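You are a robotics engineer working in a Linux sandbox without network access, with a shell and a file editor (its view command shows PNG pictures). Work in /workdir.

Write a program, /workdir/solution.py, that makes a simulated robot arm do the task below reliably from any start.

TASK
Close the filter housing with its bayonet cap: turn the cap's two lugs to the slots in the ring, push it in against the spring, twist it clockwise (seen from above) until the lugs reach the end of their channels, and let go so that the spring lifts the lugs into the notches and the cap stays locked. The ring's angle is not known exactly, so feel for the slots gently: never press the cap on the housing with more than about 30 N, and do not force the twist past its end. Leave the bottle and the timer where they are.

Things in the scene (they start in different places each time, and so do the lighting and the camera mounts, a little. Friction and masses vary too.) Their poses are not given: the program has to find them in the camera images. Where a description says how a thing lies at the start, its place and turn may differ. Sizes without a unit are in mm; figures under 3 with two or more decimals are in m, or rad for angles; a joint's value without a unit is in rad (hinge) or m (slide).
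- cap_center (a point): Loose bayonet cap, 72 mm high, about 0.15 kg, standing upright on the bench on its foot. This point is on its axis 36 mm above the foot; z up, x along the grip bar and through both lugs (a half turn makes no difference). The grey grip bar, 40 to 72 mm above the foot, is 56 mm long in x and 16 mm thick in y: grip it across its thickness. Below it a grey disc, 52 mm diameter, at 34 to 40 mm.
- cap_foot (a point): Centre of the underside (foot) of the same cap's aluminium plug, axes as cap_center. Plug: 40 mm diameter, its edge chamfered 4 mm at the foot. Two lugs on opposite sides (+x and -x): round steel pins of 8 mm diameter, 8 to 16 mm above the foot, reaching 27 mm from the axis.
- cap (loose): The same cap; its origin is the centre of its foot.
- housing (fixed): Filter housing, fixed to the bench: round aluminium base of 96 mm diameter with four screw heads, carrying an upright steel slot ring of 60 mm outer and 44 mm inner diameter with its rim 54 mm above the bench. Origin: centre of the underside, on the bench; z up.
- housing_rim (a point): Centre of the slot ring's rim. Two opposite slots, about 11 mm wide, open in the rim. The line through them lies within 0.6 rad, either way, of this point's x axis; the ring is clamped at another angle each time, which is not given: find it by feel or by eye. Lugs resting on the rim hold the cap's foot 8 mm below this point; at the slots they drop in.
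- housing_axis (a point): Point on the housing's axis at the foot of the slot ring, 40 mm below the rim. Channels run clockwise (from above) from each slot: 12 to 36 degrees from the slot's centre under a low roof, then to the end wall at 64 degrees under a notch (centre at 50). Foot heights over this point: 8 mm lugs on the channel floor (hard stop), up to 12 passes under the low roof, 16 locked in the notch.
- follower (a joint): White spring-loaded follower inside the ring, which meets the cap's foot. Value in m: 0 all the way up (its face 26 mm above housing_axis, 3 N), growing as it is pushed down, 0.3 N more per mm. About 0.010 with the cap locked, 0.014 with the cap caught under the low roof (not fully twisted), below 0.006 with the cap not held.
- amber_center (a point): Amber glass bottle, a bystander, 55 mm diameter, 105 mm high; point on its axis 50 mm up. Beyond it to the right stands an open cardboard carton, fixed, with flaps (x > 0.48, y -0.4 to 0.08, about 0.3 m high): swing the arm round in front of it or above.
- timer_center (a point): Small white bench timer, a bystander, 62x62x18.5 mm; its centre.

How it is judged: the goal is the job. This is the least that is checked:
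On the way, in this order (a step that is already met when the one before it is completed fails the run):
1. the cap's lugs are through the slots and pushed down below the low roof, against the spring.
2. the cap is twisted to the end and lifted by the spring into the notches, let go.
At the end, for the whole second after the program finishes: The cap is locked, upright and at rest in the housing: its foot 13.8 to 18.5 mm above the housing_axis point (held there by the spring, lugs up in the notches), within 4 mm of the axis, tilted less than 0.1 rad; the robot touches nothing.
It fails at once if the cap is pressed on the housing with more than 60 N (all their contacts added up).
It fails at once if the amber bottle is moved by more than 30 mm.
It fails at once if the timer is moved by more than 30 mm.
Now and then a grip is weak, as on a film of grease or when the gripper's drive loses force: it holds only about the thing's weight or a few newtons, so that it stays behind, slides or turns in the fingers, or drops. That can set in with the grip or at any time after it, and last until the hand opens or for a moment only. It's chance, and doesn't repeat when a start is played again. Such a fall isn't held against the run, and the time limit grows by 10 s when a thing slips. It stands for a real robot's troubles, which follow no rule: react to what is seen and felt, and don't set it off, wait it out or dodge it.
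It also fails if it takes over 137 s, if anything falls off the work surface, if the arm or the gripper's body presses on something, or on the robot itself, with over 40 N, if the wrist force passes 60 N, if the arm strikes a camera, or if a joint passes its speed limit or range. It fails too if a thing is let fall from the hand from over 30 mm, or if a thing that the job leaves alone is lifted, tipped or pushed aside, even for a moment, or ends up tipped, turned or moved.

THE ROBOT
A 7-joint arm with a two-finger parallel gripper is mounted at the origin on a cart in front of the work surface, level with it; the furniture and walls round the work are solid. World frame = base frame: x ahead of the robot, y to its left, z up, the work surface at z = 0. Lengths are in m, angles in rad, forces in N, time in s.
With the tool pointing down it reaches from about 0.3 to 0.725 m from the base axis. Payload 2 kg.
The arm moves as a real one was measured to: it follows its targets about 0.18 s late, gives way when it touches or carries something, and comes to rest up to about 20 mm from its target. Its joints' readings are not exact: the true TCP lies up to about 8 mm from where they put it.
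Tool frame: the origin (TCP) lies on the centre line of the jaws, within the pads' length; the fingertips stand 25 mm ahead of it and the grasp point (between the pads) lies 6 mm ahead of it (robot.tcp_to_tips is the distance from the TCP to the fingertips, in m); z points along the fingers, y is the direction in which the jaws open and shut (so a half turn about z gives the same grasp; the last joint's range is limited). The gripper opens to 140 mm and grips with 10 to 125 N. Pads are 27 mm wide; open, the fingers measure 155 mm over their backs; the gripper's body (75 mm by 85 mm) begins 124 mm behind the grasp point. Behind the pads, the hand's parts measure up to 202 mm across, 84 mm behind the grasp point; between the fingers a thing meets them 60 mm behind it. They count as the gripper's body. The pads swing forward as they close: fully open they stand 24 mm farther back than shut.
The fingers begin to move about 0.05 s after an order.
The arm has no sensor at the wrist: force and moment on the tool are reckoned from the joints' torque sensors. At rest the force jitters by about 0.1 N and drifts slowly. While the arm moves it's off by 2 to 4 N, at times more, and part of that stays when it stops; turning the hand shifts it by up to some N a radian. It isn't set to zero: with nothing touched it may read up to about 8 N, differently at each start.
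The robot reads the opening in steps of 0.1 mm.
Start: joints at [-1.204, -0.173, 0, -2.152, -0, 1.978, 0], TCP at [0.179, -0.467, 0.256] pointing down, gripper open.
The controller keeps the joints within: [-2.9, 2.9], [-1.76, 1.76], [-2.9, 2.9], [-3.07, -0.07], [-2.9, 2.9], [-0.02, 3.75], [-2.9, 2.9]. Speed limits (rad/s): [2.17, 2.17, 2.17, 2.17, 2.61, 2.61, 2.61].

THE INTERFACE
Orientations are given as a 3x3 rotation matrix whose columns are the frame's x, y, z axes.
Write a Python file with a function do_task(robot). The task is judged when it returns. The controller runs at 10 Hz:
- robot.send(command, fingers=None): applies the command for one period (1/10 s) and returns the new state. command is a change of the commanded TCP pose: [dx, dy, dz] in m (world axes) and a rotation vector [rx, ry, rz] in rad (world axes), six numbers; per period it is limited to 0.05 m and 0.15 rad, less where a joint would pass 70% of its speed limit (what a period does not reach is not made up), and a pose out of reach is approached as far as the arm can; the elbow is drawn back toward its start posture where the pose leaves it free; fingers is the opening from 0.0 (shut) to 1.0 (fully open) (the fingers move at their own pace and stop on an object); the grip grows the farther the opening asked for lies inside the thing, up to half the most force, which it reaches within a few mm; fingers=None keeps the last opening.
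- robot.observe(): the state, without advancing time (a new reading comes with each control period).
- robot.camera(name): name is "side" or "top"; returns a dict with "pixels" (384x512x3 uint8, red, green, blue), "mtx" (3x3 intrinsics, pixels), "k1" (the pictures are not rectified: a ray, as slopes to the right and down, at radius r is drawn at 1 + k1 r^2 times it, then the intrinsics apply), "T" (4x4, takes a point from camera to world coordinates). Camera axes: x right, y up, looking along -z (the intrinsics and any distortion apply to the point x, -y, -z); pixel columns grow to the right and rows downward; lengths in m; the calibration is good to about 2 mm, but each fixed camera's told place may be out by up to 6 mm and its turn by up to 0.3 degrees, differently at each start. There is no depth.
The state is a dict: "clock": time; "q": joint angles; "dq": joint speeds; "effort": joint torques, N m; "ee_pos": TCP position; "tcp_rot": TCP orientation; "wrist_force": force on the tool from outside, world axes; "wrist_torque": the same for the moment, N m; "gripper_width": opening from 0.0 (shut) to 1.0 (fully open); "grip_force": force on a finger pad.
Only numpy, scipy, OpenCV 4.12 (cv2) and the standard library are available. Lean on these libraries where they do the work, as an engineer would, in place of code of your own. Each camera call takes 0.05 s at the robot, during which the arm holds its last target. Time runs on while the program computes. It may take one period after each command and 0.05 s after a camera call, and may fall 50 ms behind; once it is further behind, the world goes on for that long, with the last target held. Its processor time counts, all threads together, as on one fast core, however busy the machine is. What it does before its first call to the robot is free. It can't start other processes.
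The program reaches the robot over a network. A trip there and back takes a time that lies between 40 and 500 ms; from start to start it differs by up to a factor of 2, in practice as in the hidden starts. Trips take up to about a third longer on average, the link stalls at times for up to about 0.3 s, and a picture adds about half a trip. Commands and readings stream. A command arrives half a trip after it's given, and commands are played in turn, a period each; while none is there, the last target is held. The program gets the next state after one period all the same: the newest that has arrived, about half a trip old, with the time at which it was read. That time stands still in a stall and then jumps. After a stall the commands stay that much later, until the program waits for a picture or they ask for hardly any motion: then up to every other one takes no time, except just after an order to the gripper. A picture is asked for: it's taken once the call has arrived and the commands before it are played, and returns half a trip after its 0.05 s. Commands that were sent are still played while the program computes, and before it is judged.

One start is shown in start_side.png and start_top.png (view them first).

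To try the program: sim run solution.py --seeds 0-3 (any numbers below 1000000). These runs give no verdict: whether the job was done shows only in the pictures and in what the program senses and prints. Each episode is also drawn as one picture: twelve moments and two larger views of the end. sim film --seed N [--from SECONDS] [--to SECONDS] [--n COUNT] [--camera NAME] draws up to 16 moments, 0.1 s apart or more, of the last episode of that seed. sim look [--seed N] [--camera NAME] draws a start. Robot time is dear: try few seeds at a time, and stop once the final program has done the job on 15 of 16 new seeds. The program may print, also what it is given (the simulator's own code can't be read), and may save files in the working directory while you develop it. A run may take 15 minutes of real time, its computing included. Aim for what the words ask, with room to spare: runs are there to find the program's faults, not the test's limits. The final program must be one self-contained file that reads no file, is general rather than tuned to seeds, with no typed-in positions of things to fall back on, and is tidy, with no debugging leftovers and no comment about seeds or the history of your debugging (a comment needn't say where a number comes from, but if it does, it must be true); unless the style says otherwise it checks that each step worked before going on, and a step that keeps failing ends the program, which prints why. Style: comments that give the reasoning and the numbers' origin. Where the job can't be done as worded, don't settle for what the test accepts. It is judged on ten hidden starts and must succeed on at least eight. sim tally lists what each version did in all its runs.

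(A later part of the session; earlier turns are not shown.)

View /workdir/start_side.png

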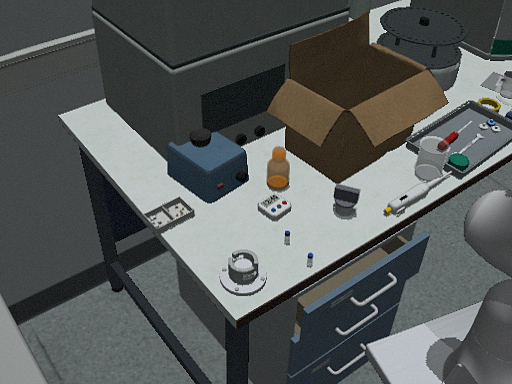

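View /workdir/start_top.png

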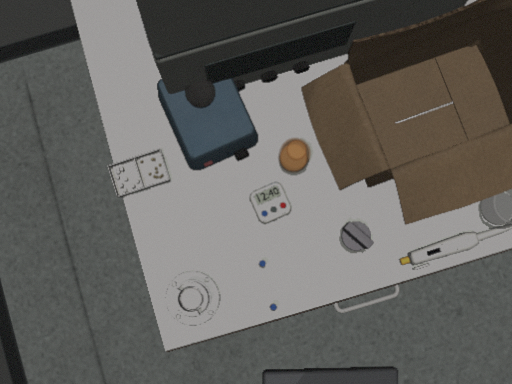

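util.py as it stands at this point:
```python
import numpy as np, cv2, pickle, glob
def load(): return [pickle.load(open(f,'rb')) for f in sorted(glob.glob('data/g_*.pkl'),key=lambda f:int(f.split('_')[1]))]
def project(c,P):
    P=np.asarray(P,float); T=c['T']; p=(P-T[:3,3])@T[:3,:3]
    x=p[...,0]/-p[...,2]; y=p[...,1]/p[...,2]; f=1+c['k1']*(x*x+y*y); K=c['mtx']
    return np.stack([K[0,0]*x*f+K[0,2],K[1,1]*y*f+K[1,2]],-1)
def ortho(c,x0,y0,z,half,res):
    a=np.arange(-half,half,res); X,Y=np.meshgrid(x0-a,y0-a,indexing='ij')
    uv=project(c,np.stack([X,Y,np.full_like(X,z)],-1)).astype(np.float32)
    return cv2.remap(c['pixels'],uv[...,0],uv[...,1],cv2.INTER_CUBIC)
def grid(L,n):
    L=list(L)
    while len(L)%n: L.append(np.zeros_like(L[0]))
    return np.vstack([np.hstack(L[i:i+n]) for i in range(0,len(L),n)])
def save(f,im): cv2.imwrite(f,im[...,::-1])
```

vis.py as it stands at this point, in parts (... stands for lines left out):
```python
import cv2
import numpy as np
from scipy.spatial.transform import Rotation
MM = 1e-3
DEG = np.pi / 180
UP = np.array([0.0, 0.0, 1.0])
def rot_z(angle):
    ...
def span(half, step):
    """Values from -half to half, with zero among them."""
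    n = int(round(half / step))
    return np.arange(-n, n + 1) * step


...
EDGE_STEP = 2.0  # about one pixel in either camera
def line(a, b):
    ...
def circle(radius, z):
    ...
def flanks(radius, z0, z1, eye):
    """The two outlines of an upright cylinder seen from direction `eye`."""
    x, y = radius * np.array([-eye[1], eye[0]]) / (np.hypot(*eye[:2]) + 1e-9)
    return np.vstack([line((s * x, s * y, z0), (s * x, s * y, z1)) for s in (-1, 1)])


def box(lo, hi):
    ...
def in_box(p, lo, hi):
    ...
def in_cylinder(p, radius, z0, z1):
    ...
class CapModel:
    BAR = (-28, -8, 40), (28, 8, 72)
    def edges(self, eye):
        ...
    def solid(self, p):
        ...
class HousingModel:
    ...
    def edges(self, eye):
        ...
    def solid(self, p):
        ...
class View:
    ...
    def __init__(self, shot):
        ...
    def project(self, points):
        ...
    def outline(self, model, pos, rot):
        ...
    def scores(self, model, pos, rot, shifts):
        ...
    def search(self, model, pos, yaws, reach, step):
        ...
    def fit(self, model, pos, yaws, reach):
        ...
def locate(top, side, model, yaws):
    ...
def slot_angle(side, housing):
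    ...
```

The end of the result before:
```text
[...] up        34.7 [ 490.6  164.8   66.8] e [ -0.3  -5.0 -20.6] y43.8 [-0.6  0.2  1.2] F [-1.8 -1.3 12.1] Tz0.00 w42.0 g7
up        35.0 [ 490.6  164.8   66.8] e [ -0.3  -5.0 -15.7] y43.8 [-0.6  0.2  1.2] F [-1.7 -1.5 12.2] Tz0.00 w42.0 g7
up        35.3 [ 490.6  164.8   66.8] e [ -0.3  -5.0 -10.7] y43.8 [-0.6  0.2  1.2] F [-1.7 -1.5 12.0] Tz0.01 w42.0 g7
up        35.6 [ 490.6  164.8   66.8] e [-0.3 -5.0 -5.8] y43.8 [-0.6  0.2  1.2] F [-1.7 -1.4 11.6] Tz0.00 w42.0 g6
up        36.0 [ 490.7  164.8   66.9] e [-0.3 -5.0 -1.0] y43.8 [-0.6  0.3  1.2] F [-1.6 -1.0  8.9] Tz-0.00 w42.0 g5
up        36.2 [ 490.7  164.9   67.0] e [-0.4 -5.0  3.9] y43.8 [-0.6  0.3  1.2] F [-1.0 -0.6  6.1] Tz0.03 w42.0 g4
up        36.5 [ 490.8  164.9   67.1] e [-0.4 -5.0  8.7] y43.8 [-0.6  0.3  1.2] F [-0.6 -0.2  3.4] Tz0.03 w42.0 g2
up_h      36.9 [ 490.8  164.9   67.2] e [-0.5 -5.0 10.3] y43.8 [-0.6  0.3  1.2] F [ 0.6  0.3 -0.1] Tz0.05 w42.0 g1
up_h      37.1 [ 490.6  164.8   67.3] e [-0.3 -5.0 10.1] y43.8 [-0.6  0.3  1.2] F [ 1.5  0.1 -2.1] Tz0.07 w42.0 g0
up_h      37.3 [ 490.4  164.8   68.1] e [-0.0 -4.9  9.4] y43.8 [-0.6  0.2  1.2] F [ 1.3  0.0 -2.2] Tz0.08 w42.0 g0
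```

```bash
cd /workdir; cat > t5.py <<'E'
from util import *
from scipy.optimize import least_squares
D=load();out=[]
def mask(c):
    p=cv2.GaussianBlur(c['pixels'],(0,0),.7).astype(float);return (p[...,0]>1.3*p[...,2])&(p[...,0]>40)
d=D[3]
a=cv2.resize(d['top']['pixels'][50:250,290:490],None,fx=4,fy=4,interpolation=cv2.INTER_CUBIC)
b=cv2.resize(d['side']['pixels'][20:220,255:455],None,fx=4,fy=4,interpolation=cv2.INTER_CUBIC)
log,pics=pickle.load(open('probe.pkl','rb'));sd,_,s=pics[4];R=s['tcp_rot']
Y,Z=np.meshgrid(np.arange(-.1,.1,.00025),np.arange(-.19,.01,.00025))
uv=project(sd,s['ee_pos']+Y[...,None]*R[:,1]+(Z[...,None]+.025)*R[:,2]).astype(np.float32)+np.float32([4,1])
c=cv2.remap(sd['pixels'],uv,None,cv2.INTER_CUBIC)
save('a.png',(255*(np.hstack([a,b,c])/255)**.6).astype(np.uint8))
E
python3 t5.py
```

View /workdir/a.png

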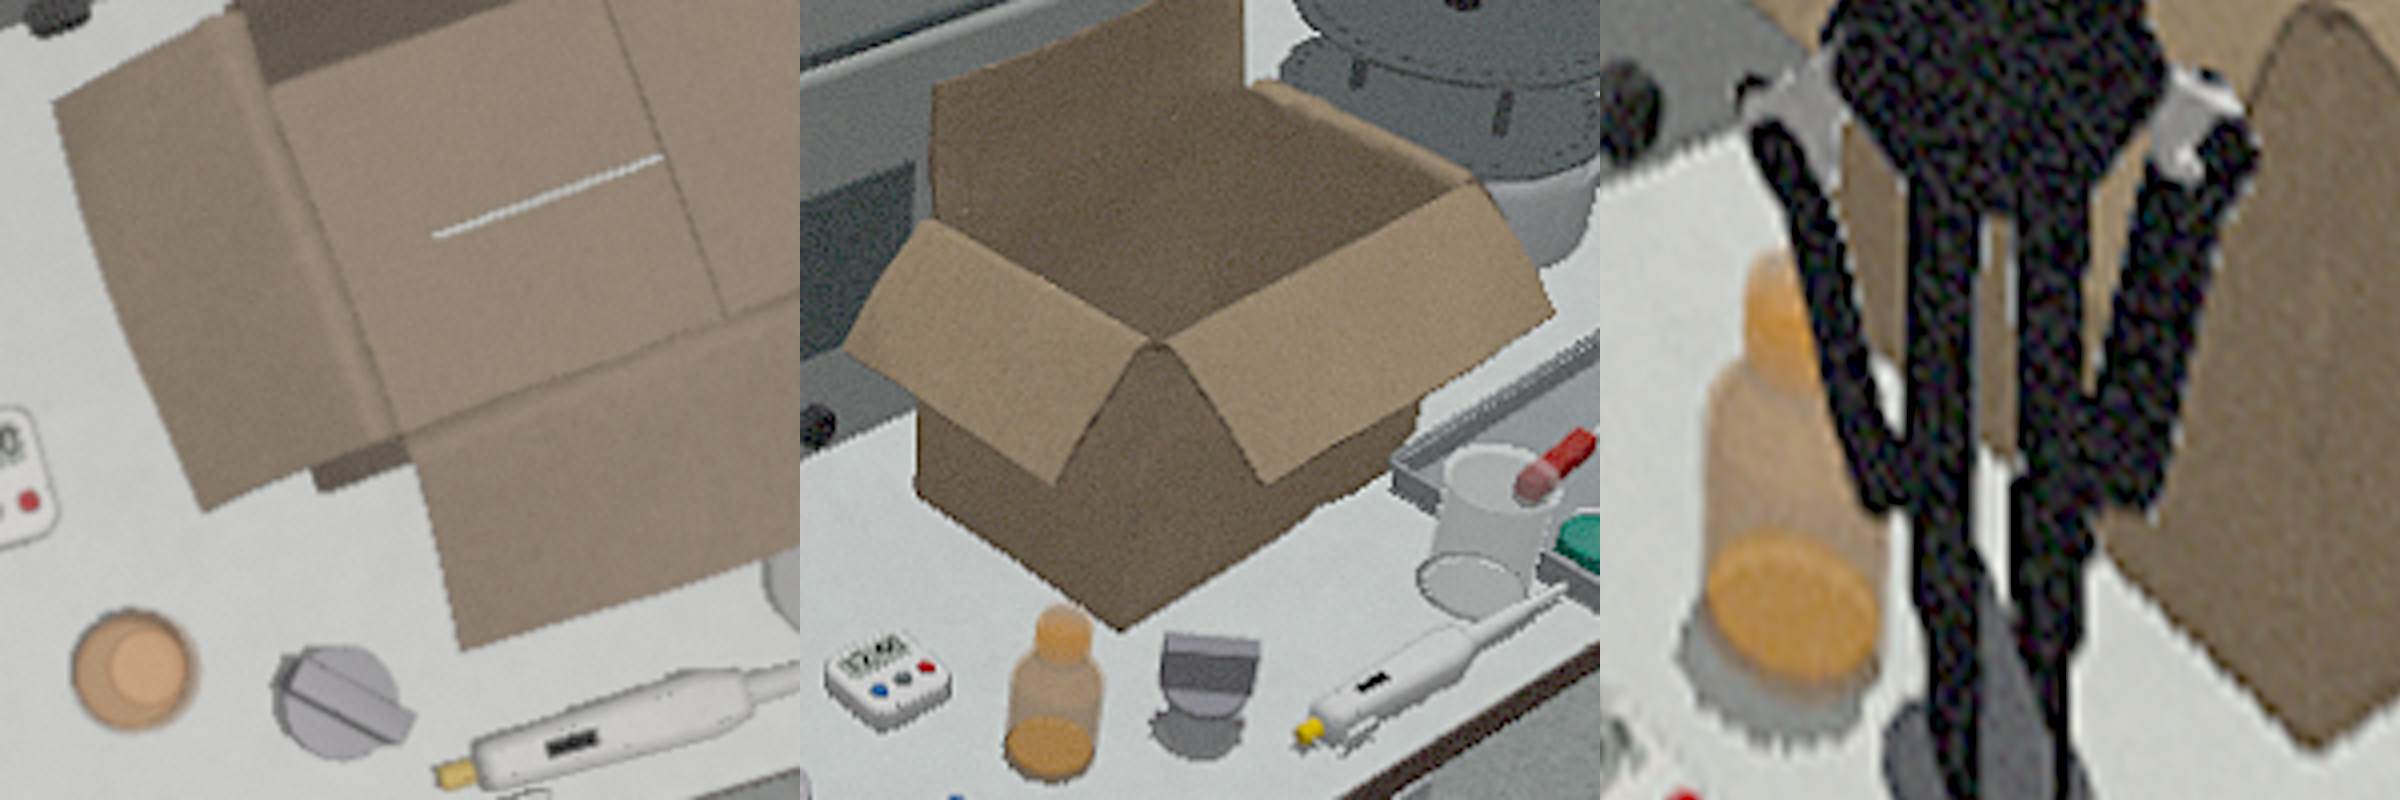

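```bash
cd /workdir; cat > solution.py <<'E'
"""Close the filter housing with its bayonet cap.

The cap, the housing and the ring's angle are found by fitting 3D models to both
pictures. Cameras and joints are each out by several mm, more than the plug's
chamfer takes up, so the hand is guided relative to what the side camera sees:
it measures the finger pads, and a touch on the cap's disc supplies the height
that one camera cannot. Going in, the arm's own softness limits the force.

Heights are over the bench. Lengths are in m, except in the models (mm).
"""
from collections import deque

import cv2
import numpy as np
from scipy.spatial import cKDTree
from scipy.spatial.transform import Rotation

MM = 1e-3
DEG = np.pi / 180
UP = np.array([0.0, 0.0, 1.0])
PERIOD = 0.1

# Heights of the cap's foot, from the task (housing_axis is 14 mm up).
FOOT_ON_RIM = 54 * MM
LUGS_ON_RIM = 46 * MM
ON_FOLLOWER = 40 * MM
LOCKED = 30 * MM
UNDER_ROOF = 26 * MM
ON_FLOOR = 22 * MM
DISC_TOP = 40 * MM  # over the foot
# Clears the ring even if the whole 32 mm bar has slid through the fingers.
CARRY_HEIGHT = 95 * MM
# The end wall is at 64 degrees, less 10 for the lug's 4 mm radius at the bore.
FULL_TWIST = 54 * DEG
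# Leaves 13 mm on each side of the bar, with the fingertips still over the disc.
JAWS_OPEN = 42 * MM
JAW_STROKE = 140 * MM
FLAP_HEIGHT = 0.155  # lowest edge of the carton's flaps, triangulated from pictures


class StepFailed(Exception):
    """A step's check did not pass; the message says why."""


def rot_z(angle):
    c, s = np.cos(angle), np.sin(angle)
    return np.array([[c, -s, 0], [s, c, 0], [0, 0, 1.0]])


def at_height(point, z):
    return np.array([point[0], point[1], z])


def nearest_half_turn(angle, reference):
    """Cap and slots repeat every half turn: the repeat nearest `reference`."""
    return reference + (angle - reference + np.pi / 2) % np.pi - np.pi / 2


def span(half, step):
    """Values from -half to half, with zero among them."""
    n = int(round(half / step))
    return np.arange(-n, n + 1) * step


def lattice(xs, ys, zs=(0.0,)):
    return np.stack(np.meshgrid(xs, ys, zs), axis=-1).reshape(-1, 3)


# ---------------------------------------------------------------------------
# Models of the parts, in mm. An edge sample is a row: point (3), tangent (3).
# ---------------------------------------------------------------------------

EDGE_STEP = 2.5  # a little over a pixel in either camera


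def line(a, b):
    a, b = np.array(a, float), np.array(b, float)
    length = np.linalg.norm(b - a)
    n = int(length / EDGE_STEP)
    points = a + np.outer((np.arange(n) + 0.5) / n, b - a)
    return np.hstack([points, np.tile((b - a) / length, (n, 1))])


def circle(radius, z):
    a = np.linspace(0, 2 * np.pi, int(2 * np.pi * radius / EDGE_STEP), endpoint=False)
    c, s, zero = np.cos(a), np.sin(a), np.zeros_like(a)
    return np.column_stack([radius * c, radius * s, zero + z, -s, c, zero])


def box(lo, hi):
    xs, ys, zs = zip(lo, hi)
    return np.vstack([line((xs[0], y, z), (xs[1], y, z)) for y in ys for z in zs]
                     + [line((x, ys[0], z), (x, ys[1], z)) for x in xs for z in zs]
                     + [line((x, y, zs[0]), (x, y, zs[1])) for x in xs for y in ys])


def flanks(radius, z0, z1, eye):
    """The two outlines of an upright cylinder seen from direction `eye`."""
    x, y = radius * np.array([-eye[1], eye[0]]) / (np.hypot(*eye[:2]) + 1e-9)
    return np.vstack([line((s * x, s * y, z0), (s * x, s * y, z1)) for s in (-1, 1)])


class CapModel:
    EDGES = np.vstack([box((-28, -8, 40), (28, 8, 72)),
                       circle(26, 40), circle(26, 34), circle(20, 4)])
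    BARREL = 20, 4, 34
    YAWS = np.arange(0, 180, 12) * DEG

    @staticmethod
    def solid(x, y, z):
        r2 = x * x + y * y
        bar = (abs(x) < 28) & (abs(y) < 8) & (z > 40) & (z < 72)
        return bar | (z < 40) & ((r2 < 20 ** 2) | (r2 < 26 ** 2) & (z > 34))


class HeldCapModel(CapModel):
    """The cap with the fingers and their links hiding part of it."""

    @staticmethod
    def solid(x, y, z):
        fingers = (abs(x) < 17) & (abs(y) < 18) & (z > 41)
        links = (abs(x) < 22) & (abs(y) < 40) & (z > 100)
        return CapModel.solid(x, y, z) | fingers | links


class HousingModel:
    # The base's height (10) and the follower's radius (18) were fitted to pictures.
    EDGES = np.vstack([circle(48, 0), circle(48, 10), circle(30, 14), circle(30, 54),
                       circle(22, 54), circle(18, 40)])
    BARREL = 30, 14, 54
    YAWS = np.zeros(1)

    @staticmethod
    def solid(x, y, z):
        r2 = x * x + y * y
        ring = (r2 < 30 ** 2) & (z < 54) & ((r2 > 22 ** 2) | (z < 40))
        return ring | (r2 < 48 ** 2) & (z < 10)


# ---------------------------------------------------------------------------
# Vision
# ---------------------------------------------------------------------------

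def sample(image, uv):
    return cv2.remap(image, uv.astype(np.float32), None, cv2.INTER_LINEAR)


class View:
    """One picture with its camera model."""

    def __init__(self, shot):
        self.pixels, self.k1 = shot["pixels"], shot["k1"]
        self.mtx, pose = np.asarray(shot["mtx"]), np.asarray(shot["T"])
        self.axes, self.eye = pose[:3, :3], pose[:3, 3]
        self.grey = self.pixels.astype(np.float32).mean(axis=2)
        # Light and shadows vary, so an edge counts by its strength relative to
        # its surroundings; doubling its angle makes dark-light equal light-dark.
        smooth = cv2.GaussianBlur(np.log(self.grey + 20), (0, 0), 0.6)
        gx, gy = (cv2.Scharr(smooth, cv2.CV_32F, *d) / 32 for d in ((1, 0), (0, 1)))
        size = np.hypot(gx, gy) + 1e-6
        weight = 1 / (size * (cv2.GaussianBlur(size, (0, 0), 2.0) + 0.015))
        self.edges = cv2.merge([(gx * gx - gy * gy) * weight, 2 * gx * gy * weight])

    def project(self, points):
        p = (points - self.eye) @ self.axes
        slopes = np.stack([-p[..., 0], p[..., 1]], axis=-1) / p[..., 2:]
        slopes *= 1 + self.k1 * np.sum(slopes ** 2, axis=-1, keepdims=True)
        return (slopes * np.diag(self.mtx)[:2] + self.mtx[:2, 2]).astype(np.float32)

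    def slide(self, points, z):
        """Move points along their lines of sight to the height z."""
        rays = points - self.eye
        return self.eye + rays * (z - self.eye[2]) / rays[..., 2:]

    def unproject(self, uv, z):
        slopes = cv2.undistortPoints(uv.astype(float).reshape(-1, 1, 2), self.mtx,
                                     np.array([self.k1, 0, 0, 0]))[:, 0]
        rays = np.column_stack([slopes[:, 0], -slopes[:, 1], -np.ones(len(slopes))])
        return self.slide(self.eye + rays @ self.axes.T, z)

    def outline(self, model, pos, yaw):
        """Pixels and doubled normals of the model's visible edges."""
        rot = rot_z(yaw)
        eye = rot.T @ (self.eye - pos) / np.linalg.norm(self.eye - pos)
        edges = np.vstack([model.EDGES, flanks(*model.BARREL, eye)])
        edges = edges[np.abs(edges[:, 3:] @ eye) < 0.9]  # not those seen end on
        rays = edges[:, :3].T[:, :, None] + eye[:, None, None] * np.arange(1.5, 90, 3)
        edges = edges[~model.solid(*rays).any(axis=1)]
        points = pos + edges[:, :3] @ rot.T * MM
        uv = self.project(points)
        along = self.project(points + edges[:, 3:] @ rot.T * MM) - uv
        twice = 2 * np.arctan2(along[:, 0], -along[:, 1])
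        return uv, np.column_stack([np.cos(twice), np.sin(twice)])

    def search(self, model, pos, yaws, shifts):
        """Best (score, position, yaw) near `pos`; a clear match scores about 1."""
        middle = pos + 40 * MM * UP
        moved = (self.project(middle + shifts) - self.project(middle))[:, None]
        table = []
        for yaw in yaws:
            uv, normals = self.outline(model, pos, yaw)
            seen = sample(self.edges, uv + moved).reshape(len(shifts), -1)
            table.append(np.einsum("ij,j", seen, normals.ravel()) / len(uv))
        i, j = np.unravel_index(np.argmax(table), np.shape(table))
        return table[i][j], pos + shifts[j], yaws[i]

    def fit(self, model, pos, yaw, reach):
        """Refine a rough pose at a known height, first coarsely, then finely."""
        turn = 0.0 if len(model.YAWS) == 1 else 4 * DEG
        grid = span(reach, 2 * MM)
        _, pos, yaw = self.search(model, pos, yaw + span(2 * turn, 4 * DEG), lattice(grid, grid))
        grid = span(1.5 * MM, 0.3 * MM)
        return self.search(model, pos, yaw + span(turn, DEG), lattice(grid, grid))


def locate(top, side, model):
    """Search the bench within reach: (score, top's position, side's position, yaw)."""
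    tile = span(60 * MM, 2.5 * MM)
    found = [top.search(model, centre, model.YAWS, lattice(tile, tile))
             for centre in lattice(np.arange(0.36, 0.7, 0.12), np.arange(-0.06, 0.5, 0.12))]
    fits = []
    for _, pos, yaw in sorted(found, key=lambda f: -f[0])[:4]:
        score_top, pos_top, yaw_top = top.fit(model, pos, yaw, 4 * MM)
        # Both cameras' errors together can put their views 25 mm apart.
        score_side, pos_side, yaw_side = side.fit(model, pos_top, yaw_top, 28 * MM)
        fits.append(((score_top + score_side) / 2, pos_top, pos_side, (yaw_top + yaw_side) / 2))
    return max(fits, key=lambda f: f[0])


def find_slots(side, housing):
    """Angle of the line through the slots.

    The ring is ray-cast with its slots, channels and notches at every angle. At
    the right one, each kind of surface (background, follower, rim, wall) covers
    pixels of one brightness. The notch still shows when the slots are edge on.
    """
    eye = (side.eye - housing) / MM
    rim = lattice(span(64, 1.3), span(64, 1.3), [54.0])
    z = np.arange(54, 29, -0.75)
    rays = rim[:, None] + ((z - 54) / (54 - eye[2]))[:, None] * (rim - eye)[:, None]
    radius = np.hypot(rays[..., 0], rays[..., 1])
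    keep = (radius < 29).any(axis=1)
    rim, rays, radius = rim[keep], rays[keep], radius[keep]
    wall = (radius < 30) & ((radius > 22) | (z < 30))
    follower = (radius < 18) & (z < 40)
    bearing = np.floor(np.arctan2(rays[..., 1], rays[..., 0]) / DEG).astype(np.int16)
    # Cut-outs by degrees clockwise from a slot's centre and by height: a roof is
    # the foot's height plus the lug's top (16), the floor plus its bottom (8).
    turn = (np.arange(180)[:, None] - 0.5 + 90) % 180 - 90
    roof = np.select([turn < -12, turn < 12, turn < 36, turn < 64], [0, 55, 42, 46], 0)
    cut = (z > 30) & (z < roof)
    seen = np.log(sample(side.grey, side.project(housing + rim * MM)[None])[0] + 20)
    rows, levels = np.arange(len(rim)), np.arange(len(z))

    def misfit(angle):
        hit = wall & ~cut[(angle - bearing) % 180, levels] | follower
        first = hit.argmax(axis=1)
        kind = np.select([~hit[rows, first], follower[rows, first], first == 0], [0, 1, 2], 3)
        means = np.bincount(kind, seen, 4) / np.maximum(np.bincount(kind, minlength=4), 1)
        return np.mean((seen - means[kind]) ** 2)

    return min(range(-90, 90), key=misfit) * DEG


def find_fingertips(side, guess, rot, opening):
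    """(score, point between the fingertips) at the height of `guess`.

    The pads are blacker than anything near them, so their outline has black
    just inside it and, where no link stands behind it, none just outside.
    """
    black = np.clip((24 - cv2.GaussianBlur(side.grey, (0, 0), 0.5)) / 12, 0, 1)
    points, normals = [], []
    for sign in (-1, 1):
        # The last 30 mm of a pad: 27 mm wide and, from pictures, 6 mm thick.
        corners = lattice([-13.5, 13.5], sign * (opening / MM / 2 + np.array([0, 6])), [0, -30])
        hull = cv2.convexHull(side.project(guess + corners @ rot.T * MM))[:, 0]
        for a, b in zip(hull, np.roll(hull, -1, axis=0)):
            length = np.linalg.norm(b - a)
            for distance in np.arange(0.5, length):
                points.append(a + (b - a) * distance / length)
                normals.append([(b - a)[1] / length, (a - b)[0] / length])
    points, normals = np.array(points), np.array(normals)
    best = guess
    for reach, step in ((26 * MM, 1.3 * MM), (1.5 * MM, 0.25 * MM)):
        places = best + lattice(span(reach, step), span(reach, step))
        uv = points + (side.project(places) - side.project(guess))[:, None]
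        scores = (sample(black, uv - 1.2 * normals) - sample(black, uv + 0.6 * normals)).mean(axis=1)
        best = places[scores.argmax()]
    return scores.max(), best


def find_tall_things(top):
    """Outlines (x, y) of the carton, and of carton and bottle: all that is brown."""
    red, _, blue = cv2.split(cv2.GaussianBlur(top.pixels, (0, 0), 1).astype(np.float32))
    brown = ((red > 1.4 * blue) & (red > 30)).astype(np.uint8)
    brown = cv2.morphologyEx(brown, cv2.MORPH_OPEN, np.ones((3, 3), np.uint8))
    contours = cv2.findContours(brown, cv2.RETR_EXTERNAL, cv2.CHAIN_APPROX_NONE)[0]
    contours = sorted((c for c in contours if cv2.contourArea(c) > 150), key=cv2.contourArea)
    if not contours:
        raise StepFailed("neither the carton nor the bottle is visible")
    carton = top.unproject(contours[-1], FLAP_HEIGHT)[:, :2]
    return carton, np.vstack([carton] + [top.unproject(c, 50 * MM)[:, :2] for c in contours[:-1]])


# ---------------------------------------------------------------------------
# Arm
# ---------------------------------------------------------------------------

class Arm:
    """Steers a chosen point of the hand, in the frame of the joints' readings.

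    The constants were measured on the arm. Its joints stick within about 4 mm
    of the target; a quick circling of the target, which moves the hand itself
    by under 1 mm, keeps them loose so that small corrections take effect.
    """

    LAG = 10               # periods until a command's effect has been read back
    STIFFNESS = 700.0      # N/m, vertically
    SPLAY = 0.3 * MM       # outward drift per N of pressing down
    YAW_PLAY = 1.15 * DEG  # the wrist stops this far short of its target
    WOBBLE = 5.5 * MM

    def __init__(self, robot):
        self.robot = robot
        self.state = robot.observe()
        self.sent = self.state["ee_pos"], self.state["tcp_rot"]
        self.tips = np.array([0, 0, robot.tcp_to_tips])
        self.tool = self.tips  # the steered point, in the hand's frame
        self.goal, self.goal_yaw, self.lean = self.pos, self.yaw_near(0.0), 0.0
        self.trim = np.zeros(3)  # what the target needs beyond the goal
        self.pending = deque(maxlen=self.LAG + 1)  # trims not yet read back
        self.steady = np.zeros(3)  # periods for which each goal axis has stood
        self.yaw_lead = 0.0
        self.splay = 0.0
        self.zero_force = None
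        self.recent = deque([self.state], maxlen=40)
        self.ticks = 0

    def point(self, tool):
        return self.state["ee_pos"] + self.state["tcp_rot"] @ tool

    def yaw_near(self, reference):
        jaws = self.state["tcp_rot"][:, 1]
        return reference + (np.arctan2(jaws[0], -jaws[1]) - reference + np.pi) % (2 * np.pi) - np.pi

    @property
    def pos(self):
        return self.point(self.tool)

    @property
    def yaw(self):
        return self.yaw_near(self.goal_yaw)

    @property
    def opening(self):
        return self.state["gripper_width"] * JAW_STROKE

    def vertical(self, key, count):
        """The z part of a reading, averaged over the last periods."""
        return np.mean([state[key][2] for state in list(self.recent)[-count:]])

    @property
    def load(self):
        """Upward force on the tool since tare(); zero in free travel."""
        return 0.0 if self.zero_force is None else self.vertical("wrist_force", 3) - self.zero_force

    def attitude(self):
        """Hand down, turned to the goal yaw and leaning about its jaw axis."""
        return Rotation.from_euler("ZYX", [self.goal_yaw, self.lean, np.pi]).as_matrix()

    def steer(self, tool):
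        """Change the steered point without moving."""
        self.goal = self.goal + self.attitude() @ (tool - self.tool)
        self.tool = tool

    def step(self, servo="", wobble=False, opening=None):
        """One period; `servo` names the axes whose resting error is trimmed."""
        self.ticks += 1
        self.steady += 1
        active = np.array([axis in servo for axis in "xyz"]) & (self.steady > self.LAG)
        change = 0.4 * active * (self.goal - self.pos - sum(self.pending))
        self.pending.append(change)
        self.trim = np.clip(self.trim + change, -30 * MM, 30 * MM)
        self.splay += 0.3 * (self.SPLAY * np.clip(self.load, 0, 20) - self.splay)
        outward = at_height(self.goal, 0) / np.hypot(*self.goal[:2])
        rot = rot_z(self.yaw_lead) @ self.attitude()
        target = self.goal + self.trim - self.splay * outward - rot @ self.tool
        if wobble:
            target = target + self.WOBBLE * rot_z(self.ticks * np.pi / 2) @ outward
        turn = Rotation.from_matrix(rot @ self.sent[1].T).as_rotvec()
        fingers = None if opening is None else opening / JAW_STROKE
        self.state = self.robot.send(np.r_[target - self.sent[0], turn], fingers)
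        self.sent = target, rot
        self.recent.append(self.state)

    def wait(self, periods, **how):
        for _ in range(periods):
            self.step(**how)

    def aim(self, goal=None, yaw=None):
        if goal is not None:
            self.steady[np.abs(goal - self.goal) > 1e-6] = 0
            self.goal = goal
        if yaw is not None and abs(yaw - self.goal_yaw) > 1e-6:
            self.yaw_lead = np.sign(yaw - self.goal_yaw) * self.YAW_PLAY
            self.goal_yaw = yaw

    def move(self, goal, yaw=None, lean=None, speed=0.15, turn_rate=0.7, **how):
        """Straight move with a smooth start and stop; the speeds are averages."""
        start = np.r_[self.goal, self.goal_yaw, self.lean]
        way = np.r_[goal, start[3] if yaw is None else yaw, start[4] if lean is None else lean] - start
        seconds = max(np.linalg.norm(way[:3]) / speed, np.linalg.norm(way[3:]) / turn_rate)
        for u in np.linspace(0, 1, int(seconds / PERIOD) + 3)[1:]:
            now = start + way * u * u * (3 - 2 * u)
            self.aim(now[:3], now[3])
            self.lean = now[4]
            self.step(**how)

    def settle(self, axes="xy", tolerance=1.0 * MM):
        """Trim until the hand is on its goal."""
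        chosen = [axis in axes for axis in "xyz"]
        errors = deque(maxlen=4)  # one round of the wobble
        for _ in range(60):
            self.step(servo=axes, wobble=True)
            errors.append((self.goal - self.pos)[chosen])
            error = np.linalg.norm(np.mean(errors, axis=0))
            if self.steady.min() > self.LAG and error < tolerance:
                return
        if error > 4 * MM:
            raise StepFailed(f"the hand stays {error / MM:.0f} mm from its goal")

    def height_still(self, seconds=0.7):
        """Whether the height has stood still, by the readings' clock: the link stalls."""
        since = self.state["clock"] - seconds
        heights = [state["ee_pos"][2] for state in self.recent if state["clock"] >= since]
        return np.ptp(heights) < 0.4 * MM

    def tare(self):
        """At rest in the air after coming down: zero the force and the height error."""
        error = self.goal[2] - self.pos[2]
        self.trim[2] += error
        self.goal = self.goal - error * UP
        self.zero_force = self.vertical("wrist_force", 6)

    def bear_down(self, force):
        """Lower the target, but only as far below the hand as gives `force`.

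        That bounds the force however late the readings are. Returns whether the
        force is fully on.
        """
        if self.load > 26:
            raise StepFailed(f"pressing with {self.load:.0f} N")
        lowest = self.pos[2] - force / self.STIFFNESS
        z = max(self.goal[2] - 20 * MM * PERIOD, lowest)
        self.aim(at_height(self.goal, z))
        return z == lowest

    def press(self, force, **how):
        """Go down with at most force() until the hand is stopped."""
        loaded = 0
        for _ in range(120):
            loaded += self.bear_down(force())
            self.step(**how)
            if loaded >= self.LAG and self.height_still():
                return
        raise StepFailed("the hand did not come to rest on anything")


# ---------------------------------------------------------------------------
# The job
# ---------------------------------------------------------------------------

class Job:
    """Positions of things are kept as the side camera sees them, at true heights."""

    # The arm swings round in front of the carton (x > 0.48) through GATE, and
    # waits out of the cameras' way at ASIDE.
    GATE = np.array([0.36, 0.0, 0.20])
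    ASIDE = np.array([0.26, -0.30, 0.22])
    OVER_BOTTLE = 0.14  # fingertip height that clears the 105 mm bottle

    def __init__(self, robot):
        self.robot = robot
        self.arm = Arm(robot)
        top, side = self.look("top"), self.look("side")
        score, by_top, self.housing, _ = locate(top, side, HousingModel)
        if score < 0.45:
            raise StepFailed("the housing is not visible")
        # Of the two equal grips, the one with the last joint nearer mid-range.
        bearing = np.arctan2(self.housing[1], self.housing[0])
        self.slots = nearest_half_turn(find_slots(side, self.housing), bearing - 20 * DEG)
        top_to_side = self.housing - by_top
        self.carton, self.tall = (xy + top_to_side[:2] for xy in find_tall_things(top))
        # Joints' frame to side camera's; at first, trust the cameras' mean.
        self.shift = top_to_side / 2
        self.height_known = False
        self.find_cap(top, side)

    def look(self, name):
        return View(self.robot.camera(name))

    @property
    def height(self):
        """True height of the steered point."""
        return self.arm.pos[2] + self.shift[2]

    def go(self, point, *args, **how):
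        self.arm.move(point - self.shift, *args, **how)

    def go_to_height(self, z, **how):
        self.arm.move(at_height(self.arm.goal, z - self.shift[2]), **how)

    # -- seeing ---------------------------------------------------------------

    def cap_in_housing(self, side):
        """Best (score, foot, yaw) for a cap standing in the ring at any depth."""
        foot = at_height(self.housing, 36 * MM)
        play = span(MM, MM)
        shifts = lattice(play, play, span(14 * MM, 0.5 * MM))
        yaw = side.search(CapModel, foot, np.arange(0, 180, 6) * DEG, shifts)[2]
        return side.search(CapModel, foot, yaw + span(4 * DEG, DEG), shifts)

    def find_cap(self, top, side):
        score, _, foot, yaw = locate(top, side, CapModel)
        score, self.cap, self.cap_yaw = max((score, foot, yaw), self.cap_in_housing(side),
                                            key=lambda f: f[0])
        if score < 0.62:
            raise StepFailed("the cap is not standing upright anywhere in view")

    def sight_hand(self):
        """Measure the shift between joints and camera where the hand is now."""
        arm = self.arm
        side = self.look("side")
        arm.step()
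        tips = arm.point(arm.tips)
        # Squeezed on the bar, the opening reads less than the bar's 16 mm.
        score, seen = find_fingertips(side, tips + self.shift, arm.state["tcp_rot"],
                                      max(arm.opening, 16 * MM))
        if score < 0.15:
            raise StepFailed("the fingers are not visible")
        self.shift = seen - tips
        return side, tips

    # -- picking up -----------------------------------------------------------

    def choose_lean(self, yaw):
        """The least lean along the bar that keeps the finger links off the flaps."""
        local = (self.carton - self.cap[:2]) @ rot_z(yaw)[:2, :2]
        rise = FLAP_HEIGHT - self.cap[2] - DISC_TOP

        def room(lean):
            # At the flaps' height the links measure 40 by 120 mm, from pictures.
            gaps = np.abs(local - [rise * np.tan(lean), 0]) - [20 * MM, 60 * MM]
            return min(gaps.max(axis=1).min(), 10 * MM)

        return max(np.array([0, 6, -6, 12, -12, 18, -18]) * DEG, key=room)

    def touch_disc(self):
        """Rest the fingertips on the disc; returns the joints' error in height."""
        arm = self.arm
        arm.tare()

        def force():
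            if self.height < DISC_TOP - 12 * MM:
                raise StepFailed("the fingers missed the cap's disc")
            return 6.0

        arm.press(force)
        error = arm.pos[2] - DISC_TOP - self.pad_corner()
        if abs(error) > 11 * MM:
            raise StepFailed("the fingers were stopped above the cap's disc")
        return error

    def pad_corner(self):
        """How far a leaning pad's corner reaches below the middle of its tip."""
        return 13.5 * MM * abs(np.sin(self.arm.lean))

    def pick(self):
        """Grip the bar just above the disc, and from then on steer the cap's foot."""
        arm = self.arm
        on_bench = self.cap[2] < ON_FLOOR / 2
        bearing = np.arctan2(self.cap[1], self.cap[0])
        middle = (bearing + self.slots) / 2 if on_bench else self.slots - FULL_TWIST / 2
        yaw = nearest_half_turn(self.cap_yaw, middle)
        lean = self.choose_lean(yaw) if on_bench else 0.0
        self.go(self.GATE, yaw, lean, speed=0.25, opening=JAWS_OPEN)
        self.go(at_height(self.cap, self.OVER_BOTTLE), speed=0.2)
        self.go(self.cap + 92 * MM * UP, speed=0.08, wobble=True)  # 20 mm over the bar
        arm.settle("xyz", 3 * MM)
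        side, tips = self.sight_hand()
        self.go(self.cap + 92 * MM * UP)
        arm.settle(tolerance=2 * MM)
        disc = self.cap[2] + DISC_TOP + self.pad_corner()
        self.go_to_height(disc + 12 * MM, speed=0.05, servo="xy", wobble=True)
        arm.settle()
        if on_bench:
            error = self.touch_disc()
            self.shift = side.slide(tips + self.shift, tips[2] - error) - tips
        # The pads swing 1 mm forward as they close, so leave them room.
        self.go_to_height(disc + 3 * MM)
        arm.zero_force = None
        for _ in range(50):
            if abs(self.height - disc - 3 * MM) < 2 * MM and arm.steady[2] > arm.LAG:
                break
            arm.step(servo="z")
        arm.wait(arm.LAG + 3, opening=0.0)
        self.check_grip()
        # Closing centres the cap between the jaws but leaves its place along the bar.
        foot = arm.state["tcp_rot"].T @ (self.cap - self.shift - arm.state["ee_pos"])
        arm.steer(foot * [1, 0, 1])
        return on_bench

    def holding(self):
        return 9 * MM < self.arm.opening < 20 * MM

    def check_grip(self):
        if not self.holding():
            raise StepFailed(f"the bar is not between the jaws ({self.arm.opening / MM:.0f} mm apart)")

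    # -- carrying -------------------------------------------------------------

    def route(self):
        """Waypoints to the housing that keep the cap away from bottle and carton."""
        start, end = (at_height(p, CARRY_HEIGHT) for p in (self.cap, self.housing))
        tall = cKDTree(self.tall)

        def cost(path):
            corners = np.array([start] + path)
            points = np.linspace(corners[:-1], corners[1:], 25)[..., :2]
            lengths = np.linalg.norm(np.diff(corners, axis=0), axis=1)
            # The cap's 28 mm radius, and 32 mm for the arm's tracking error.
            crowding = np.maximum(60 * MM - tall.query(points)[0], 0) / (5 * MM)
            return lengths @ (1 + (crowding ** 2).mean(axis=0)) + 0.03 * len(path)

        vias = (start + end) / 2 + lattice(span(0.16, 0.02), span(0.16, 0.02))
        return min([[end]] + [[via, end] for via in vias if 0.34 < via[0] < 0.58], key=cost)

    def carry(self):
        arm = self.arm
        self.go_to_height(CARRY_HEIGHT, speed=0.07)
        arm.wait(arm.LAG)
        self.check_grip()
        for point in self.route():
            self.go(point, self.slots, speed=0.09)
            self.check_grip()
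        arm.settle("xyz", 3 * MM)

    def sight_held_cap(self):
        """Over the housing, measure the hand again, and the cap's place in it."""
        arm = self.arm
        self.check_grip()
        side, _ = self.sight_hand()
        foot = arm.pos + self.shift
        axes = rot_z(arm.yaw).T
        firm, slid = (side.search(HeldCapModel, foot, [arm.yaw], shifts @ axes) for shifts in (
            lattice(span(4 * MM, 0.5 * MM), span(1.5 * MM, 0.5 * MM)),
            lattice(span(3 * MM, MM), span(MM, MM), np.arange(-30, -3) * MM)))
        score, seen, _ = slid if slid[0] > firm[0] + 0.15 else firm
        if score > 0.35:
            arm.steer(arm.tool + arm.state["tcp_rot"].T @ (seen - foot))

    # -- going in -------------------------------------------------------------

    def push_force(self, contact=7.0):
        """The spring's force at the present depth, plus `contact`."""
        self.check_grip()
        if self.height < ON_FLOOR - 35 * MM:
            raise StepFailed("nothing stopped the hand")
        squeeze = ON_FOLLOWER + 2 * MM - max(self.height, ON_FLOOR + 2 * MM)
        return contact + (3 + 0.3 * squeeze / MM if squeeze > 0 else 0)

    def enter_bore(self):
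        """Lower the plug into the ring; if it lands on the rim, try round about."""
        arm = self.arm
        for offset in np.array([[0, 0], [4, 0], [-4, 0], [0, 4], [0, -4]]) * MM:
            self.go(at_height(self.housing[:2] + offset, arm.goal[2] + self.shift[2]), wobble=True)
            self.go_to_height(FOOT_ON_RIM + 5 * MM, speed=0.04, servo="xy", wobble=True)
            arm.settle(tolerance=0.7 * MM)
            arm.tare()
            arm.press(self.push_force, wobble=True)
            if self.height < LUGS_ON_RIM + 2.5 * MM:
                return
            self.go_to_height(FOOT_ON_RIM + 22 * MM, speed=0.05)
            arm.wait(arm.LAG)
        raise StepFailed("the plug does not enter the ring")

    def in_slots(self):
        return self.height < ON_FOLLOWER

    def feel_for_slots(self):
        """With the lugs on the rim, turn to and fro ever wider until they drop."""
        arm = self.arm
        for offset, rate in ((0, 6), (-7, 3), (7, 3), (-20, 5), (20, 5)):
            end = self.slots + offset * DEG
            torque = arm.vertical("wrist_torque", 4)
            for yaw in np.linspace(arm.goal_yaw, end, int(abs(end - arm.goal_yaw) / (rate * DEG * PERIOD))):
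                arm.aim(yaw=yaw)
                arm.bear_down(self.push_force())
                arm.step(wobble=True)
                if self.in_slots() or abs(arm.vertical("wrist_torque", 2) - torque) > 0.4:
                    arm.aim(yaw=arm.yaw)
                    arm.yaw_lead = 0.0
                    arm.press(self.push_force, wobble=True)
                    break
            if self.in_slots():
                return
        raise StepFailed("the lugs do not find the slots")

    # -- locking --------------------------------------------------------------

    def twist(self):
        arm = self.arm
        floor = arm.pos[2]
        start = arm.yaw
        arm.move(arm.goal + 12 * MM * UP, speed=0.04)
        for _ in range(25):
            arm.aim(yaw=arm.goal_yaw - 3 * DEG * PERIOD)
            arm.step()
        arm.move(arm.goal, start - 46 * DEG, turn_rate=15 * DEG)
        arm.wait(arm.LAG)
        torque = arm.vertical("wrist_torque", 4)
        while arm.goal_yaw > start - 62 * DEG and arm.vertical("wrist_torque", 2) - torque < 0.3:
            arm.aim(yaw=arm.goal_yaw - 1.5 * DEG * PERIOD)
            arm.step()
        arm.wait(arm.LAG)
        arm.move(arm.goal, arm.yaw + 2.5 * DEG)
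        arm.move(at_height(arm.goal, floor + 16 * MM), speed=0.015)
        arm.wait(arm.LAG + 3)
        rise = arm.pos[2] - floor
        if not 6 * MM < rise < 11 * MM:
            raise StepFailed(f"the cap rose {rise / MM:.1f} mm, not 8, after the twist")

    def let_go(self):
        arm = self.arm
        arm.zero_force = None
        arm.wait(arm.LAG, opening=JAWS_OPEN)
        arm.steer(arm.tips)
        self.go_to_height(self.OVER_BOTTLE + 40 * MM, speed=0.08)
        arm.wait(5)

    def run(self):
        if self.pick():
            self.carry()
            self.sight_held_cap()
            self.enter_bore()
        if not self.in_slots():
            self.feel_for_slots()
        self.twist()
        self.let_go()
        self.cap_in_housing(self.look("side"))


def do_task(robot):
    cv2.setNumThreads(1)  # all threads' time counts, so more gain nothing
    try:
        Job(robot).run()
    except StepFailed as failure:
        print(f"Giving up: {failure}.")
E
cat > hooks.py <<'E'

import pickle, sys, time, traceback
_do=do_task
def _fmt(r):
    if isinstance(r,tuple): return '('+', '.join(_fmt(x) for x in r)+')'
    if isinstance(r,np.ndarray): return str(np.round(r*1e3,1)) if r.size<5 else '..'
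    if isinstance(r,(float,np.floating)): return '%.4f'%r
    return str(r) if isinstance(r,(bool,np.bool_,list)) else ''
def do_task(robot):
    log=[];pics=[];J={};ev=[]
    class W:
        tcp_to_tips=robot.tcp_to_tips
        def observe(s):
            st=robot.observe()
            if 'p' not in J: J['p']=st['ee_pos'].copy();J['R']=st['tcp_rot'].copy()
            return st
        def camera(s,n):
            c=robot.camera(n);pics.append((n,c,robot.observe()));return c
        def send(s,c,f=None):
            fr=sys._getframe()
            while fr and not isinstance(fr.f_locals.get('self'),Job): fr=fr.f_back
            tag=fr.f_code.co_name if fr else ''
            if 'FAULT' in globals(): f=FAULT(tag,f,J)
            st=robot.send(c,f);J['p']=J['p']+c[:3];J['R']=Rotation.from_rotvec(c[3:]).as_matrix()@J['R']
            log.append((tag,J['p'],J['R'],st));return st
    def wrap(f,n,m):
        def g(*a,**k):
            if m: J['j']=a[0]
            r=f(*a,**k);j=J.get('j');t=robot.observe()['clock']
            x=' h%.1f yaw%.1f F%.1f shift%s tool%s rel%s'%(j.height*1e3,j.arm.yaw/DEG,j.arm.load,_fmt(j.shift),_fmt(j.arm.tool),_fmt((j.arm.pos+j.shift-j.housing)[:2])) if m else ''
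            ev.append('%5.1f %s %s%s'%(t,n,_fmt(r),x));return r
        return g
    for n in 'sight_hand touch_disc choose_lean pick grip reseat carry sight_held_cap enter_bore feel_for_slots push_home creep twist ease_up let_go cap_in_housing set_down'.split():
        if hasattr(Job,n): setattr(Job,n,wrap(getattr(Job,n),n,True))
    for n in 'locate find_slots find_fingertips'.split(): globals()[n]=wrap(globals()[n],n,False)
    try: _do(W())
    except Exception: traceback.print_exc(file=sys.stdout)
    finally:
        k=int(pics[0][1]['T'][0,3]*1e7);pickle.dump((log,pics,ev),open('data/r_%d.pkl'%k,'wb'));print('ID',k)
E
cat > run.sh <<'E'
cat solution.py hooks.py $2 > dev.py; sim run dev.py --seeds $1 > o.txt
python3 - <<'P'
import re,os,pickle
t=open('o.txt').read()
for b in re.split(r'(?m)^(?=seed \d+:)',t):
    print(b.rstrip());m=re.search(r'seed (\d+):.*?ID (\d+)',b,re.S)
    if m:
        os.rename(f'data/r_{m[2]}.pkl',f'data/run{m[1]}.pkl')
        if not os.environ.get('Q'): print('\n'.join(pickle.load(open(f'data/run{m[1]}.pkl','rb'))[2]))
P
E
cat > t6.py <<'E'
from solution import *
from util import load,grid,save
import pickle,time
cv2.setNumThreads(1)
R=pickle.load(open('fits.pkl','rb'));L=[]
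for i,d in enumerate(load()):
    class Rb:
        tcp_to_tips=.025
        def observe(s): return d['s']
        def camera(s,n): return d[n]
    t=time.process_time();j=Job(Rb());t1=time.process_time();r=j.route()
    print(i,'%.1f %.2f'%(t1-t,time.process_time()-t1),((j.cap-R[i][1][1][1])*1e3).round(1),((j.housing-R[i][0][1][1])*1e3).round(1),round(j.slots/DEG),round(j.choose_lean(j.cap_yaw)/DEG),len(r),'%.2f'%j.cap_in_housing(View(d['side']))[0])
    v=View(d['top']);im=v.pixels.copy()
    for u in v.project(np.c_[j.tall,np.full(len(j.tall),.1)]-2*j.shift).astype(int): cv2.circle(im,tuple(u.tolist()),0,(0,255,0))
    cv2.polylines(im,[v.project(np.array([j.cap]+r)-2*j.shift).astype(np.int32)],False,(255,0,0));L.append(im[70:340,130:450])
save('a.png',grid(L,6))
for sd,_,s in pickle.load(open('probe.pkl','rb'))[1]:
    tip=s['ee_pos']+.025*s['tcp_rot'][:,2];sc,p=find_fingertips(View(sd),tip,s['tcp_rot'],max(.016,s['gripper_width']*.14));print(sc,(p-tip)*1e3)
E
OMP_NUM_THREADS=1 python3 t6.py
```

View /workdir/a.png

```text
0 1.9 0.01 [0.2 0.1 0. ] [-0.4  0.5  0. ] 7 0 1 0.16
1 1.9 0.01 [ 0. -0.  0.] [-0.4  0.4  0. ] -13 0 1 0.24
2 1.9 0.01 [0.  0.2 0. ] [-0.9  0.3  0. ] 9 0 1 0.26
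3 1.9 0.01 [-0.3  0.2  0. ] [-0.8  0.7  0. ] -22 18 2 0.17
4 1.9 0.01 [ 0.1 -0.1  0. ] [-0.6  0.5  0. ] 2 0 1 0.18
5 1.9 0.01 [ 0.3 -0.1  0. ] [-0.7  0.6  0. ] -47 0 1 0.24
6 1.9 0.01 [0.2 0.3 0. ] [-0.9  0.7  0. ] 3 0 1 0.23
7 1.9 0.01 [-0.1  0.2  0. ] [-0.4  0.3  0. ] -24 0 1 0.21
8 1.9 0.01 [-0.1  0.2  0. ] [-0.8  0.5  0. ] -30 0 1 0.20
9 1.9 0.01 [ 0.2 -0.1  0. ] [-0.9  0.2  0. ] 10 0 1 0.27
10 1.9 0.01 [0.1 0.1 0. ] [-0.7  0.4  0. ] -40 0 1 0.14
11 2.0 0.01 [ 0.2 -0.   0. ] [-0.5  0.4  0. ] 48 0 1 0.23
12 1.9 0.01 [0.1 0.3 0. ] [-0.8  0.2  0. ] -6 0 1 0.20
13 1.9 0.01 [-0.   0.2  0. ] [-0.4  0.4  0. ] -1 0 1 0.20
14 1.9 0.01 [-0.1  0.2  0. ] [-0.5  0.5  0. ] -30 0 1 0.15
15 1.9 0.01 [ 0.3 -0.2  0. ] [-1. -0.  0.] 39 0 1 0.19
16 1.9 0.01 [ 0.2 -0.   0. ] [-0.3  0.   0. ] 4 0 1 0.27
17 1.8 0.01 [0.1 0.2 0. ] [-0.3  0.4  0. ] -38 0 1 0.19
18 1.8 0.01 [ 0.1 -0.2  0. ] [-0.1  0.1  0. ] 54 0 1 0.22
19 1.9 0.01 [-0.1  0.   0. ] [-0.8  0.5  0. ] -26 0 1 0.20
20 1.9 0.01 [ 0. -0.  0.] [-0.3  0.2  0. ] -33 0 1 0.16
21 1.9 0.01 [ 0.1 -0.   0. ] [-0.5 -0.   0. ] 30 0 1 0.21
22 1.8 0.01 [ 0.1 -0.   0. ] [-0.9  0.4  0. ] -4 0 2 0.27
23 1.9 0.01 [-0. -0.  0.] [-1.   0.8  0. ] 5 0 1 0.26
24 1.8 0.01 [0.1 0.1 0. ] [-0.8  0.3  0. ] -8 0 1 0.28
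25 1.9 0.01 [0.1 0.2 0. ] [-0.9  0.4  0. ] -25 0 1 0.18
26 1.9 0.01 [ 0.2 -0.2  0. ] [-0.6  0.7  0. ] -42 0 1 0.17
27 1.9 0.01 [-0.2 -0.   0. ] [-0.9  0.6  0. ] 17 0 1 0.25
28 1.9 0.01 [-0.1  0.1  0. ] [-0.  -0.2  0. ] 41 0 1 0.17
29 1.9 0.01 [ 0.2 -0.1  0. ] [-0.6  0.4  0. ] -28 0 1 0.16
0.5327031 [-5.45 -6.5   0.  ]
0.4904892 [-4.65 -7.55  0.  ]
0.36906278 [-7.8  -6.75  0.  ]
0.36338678 [-8.3  -5.75  0.  ]
0.58464915 [-8.85 -4.15  0.  ]
0.38810122 [ 15.05 -17.4    0.  ]
```

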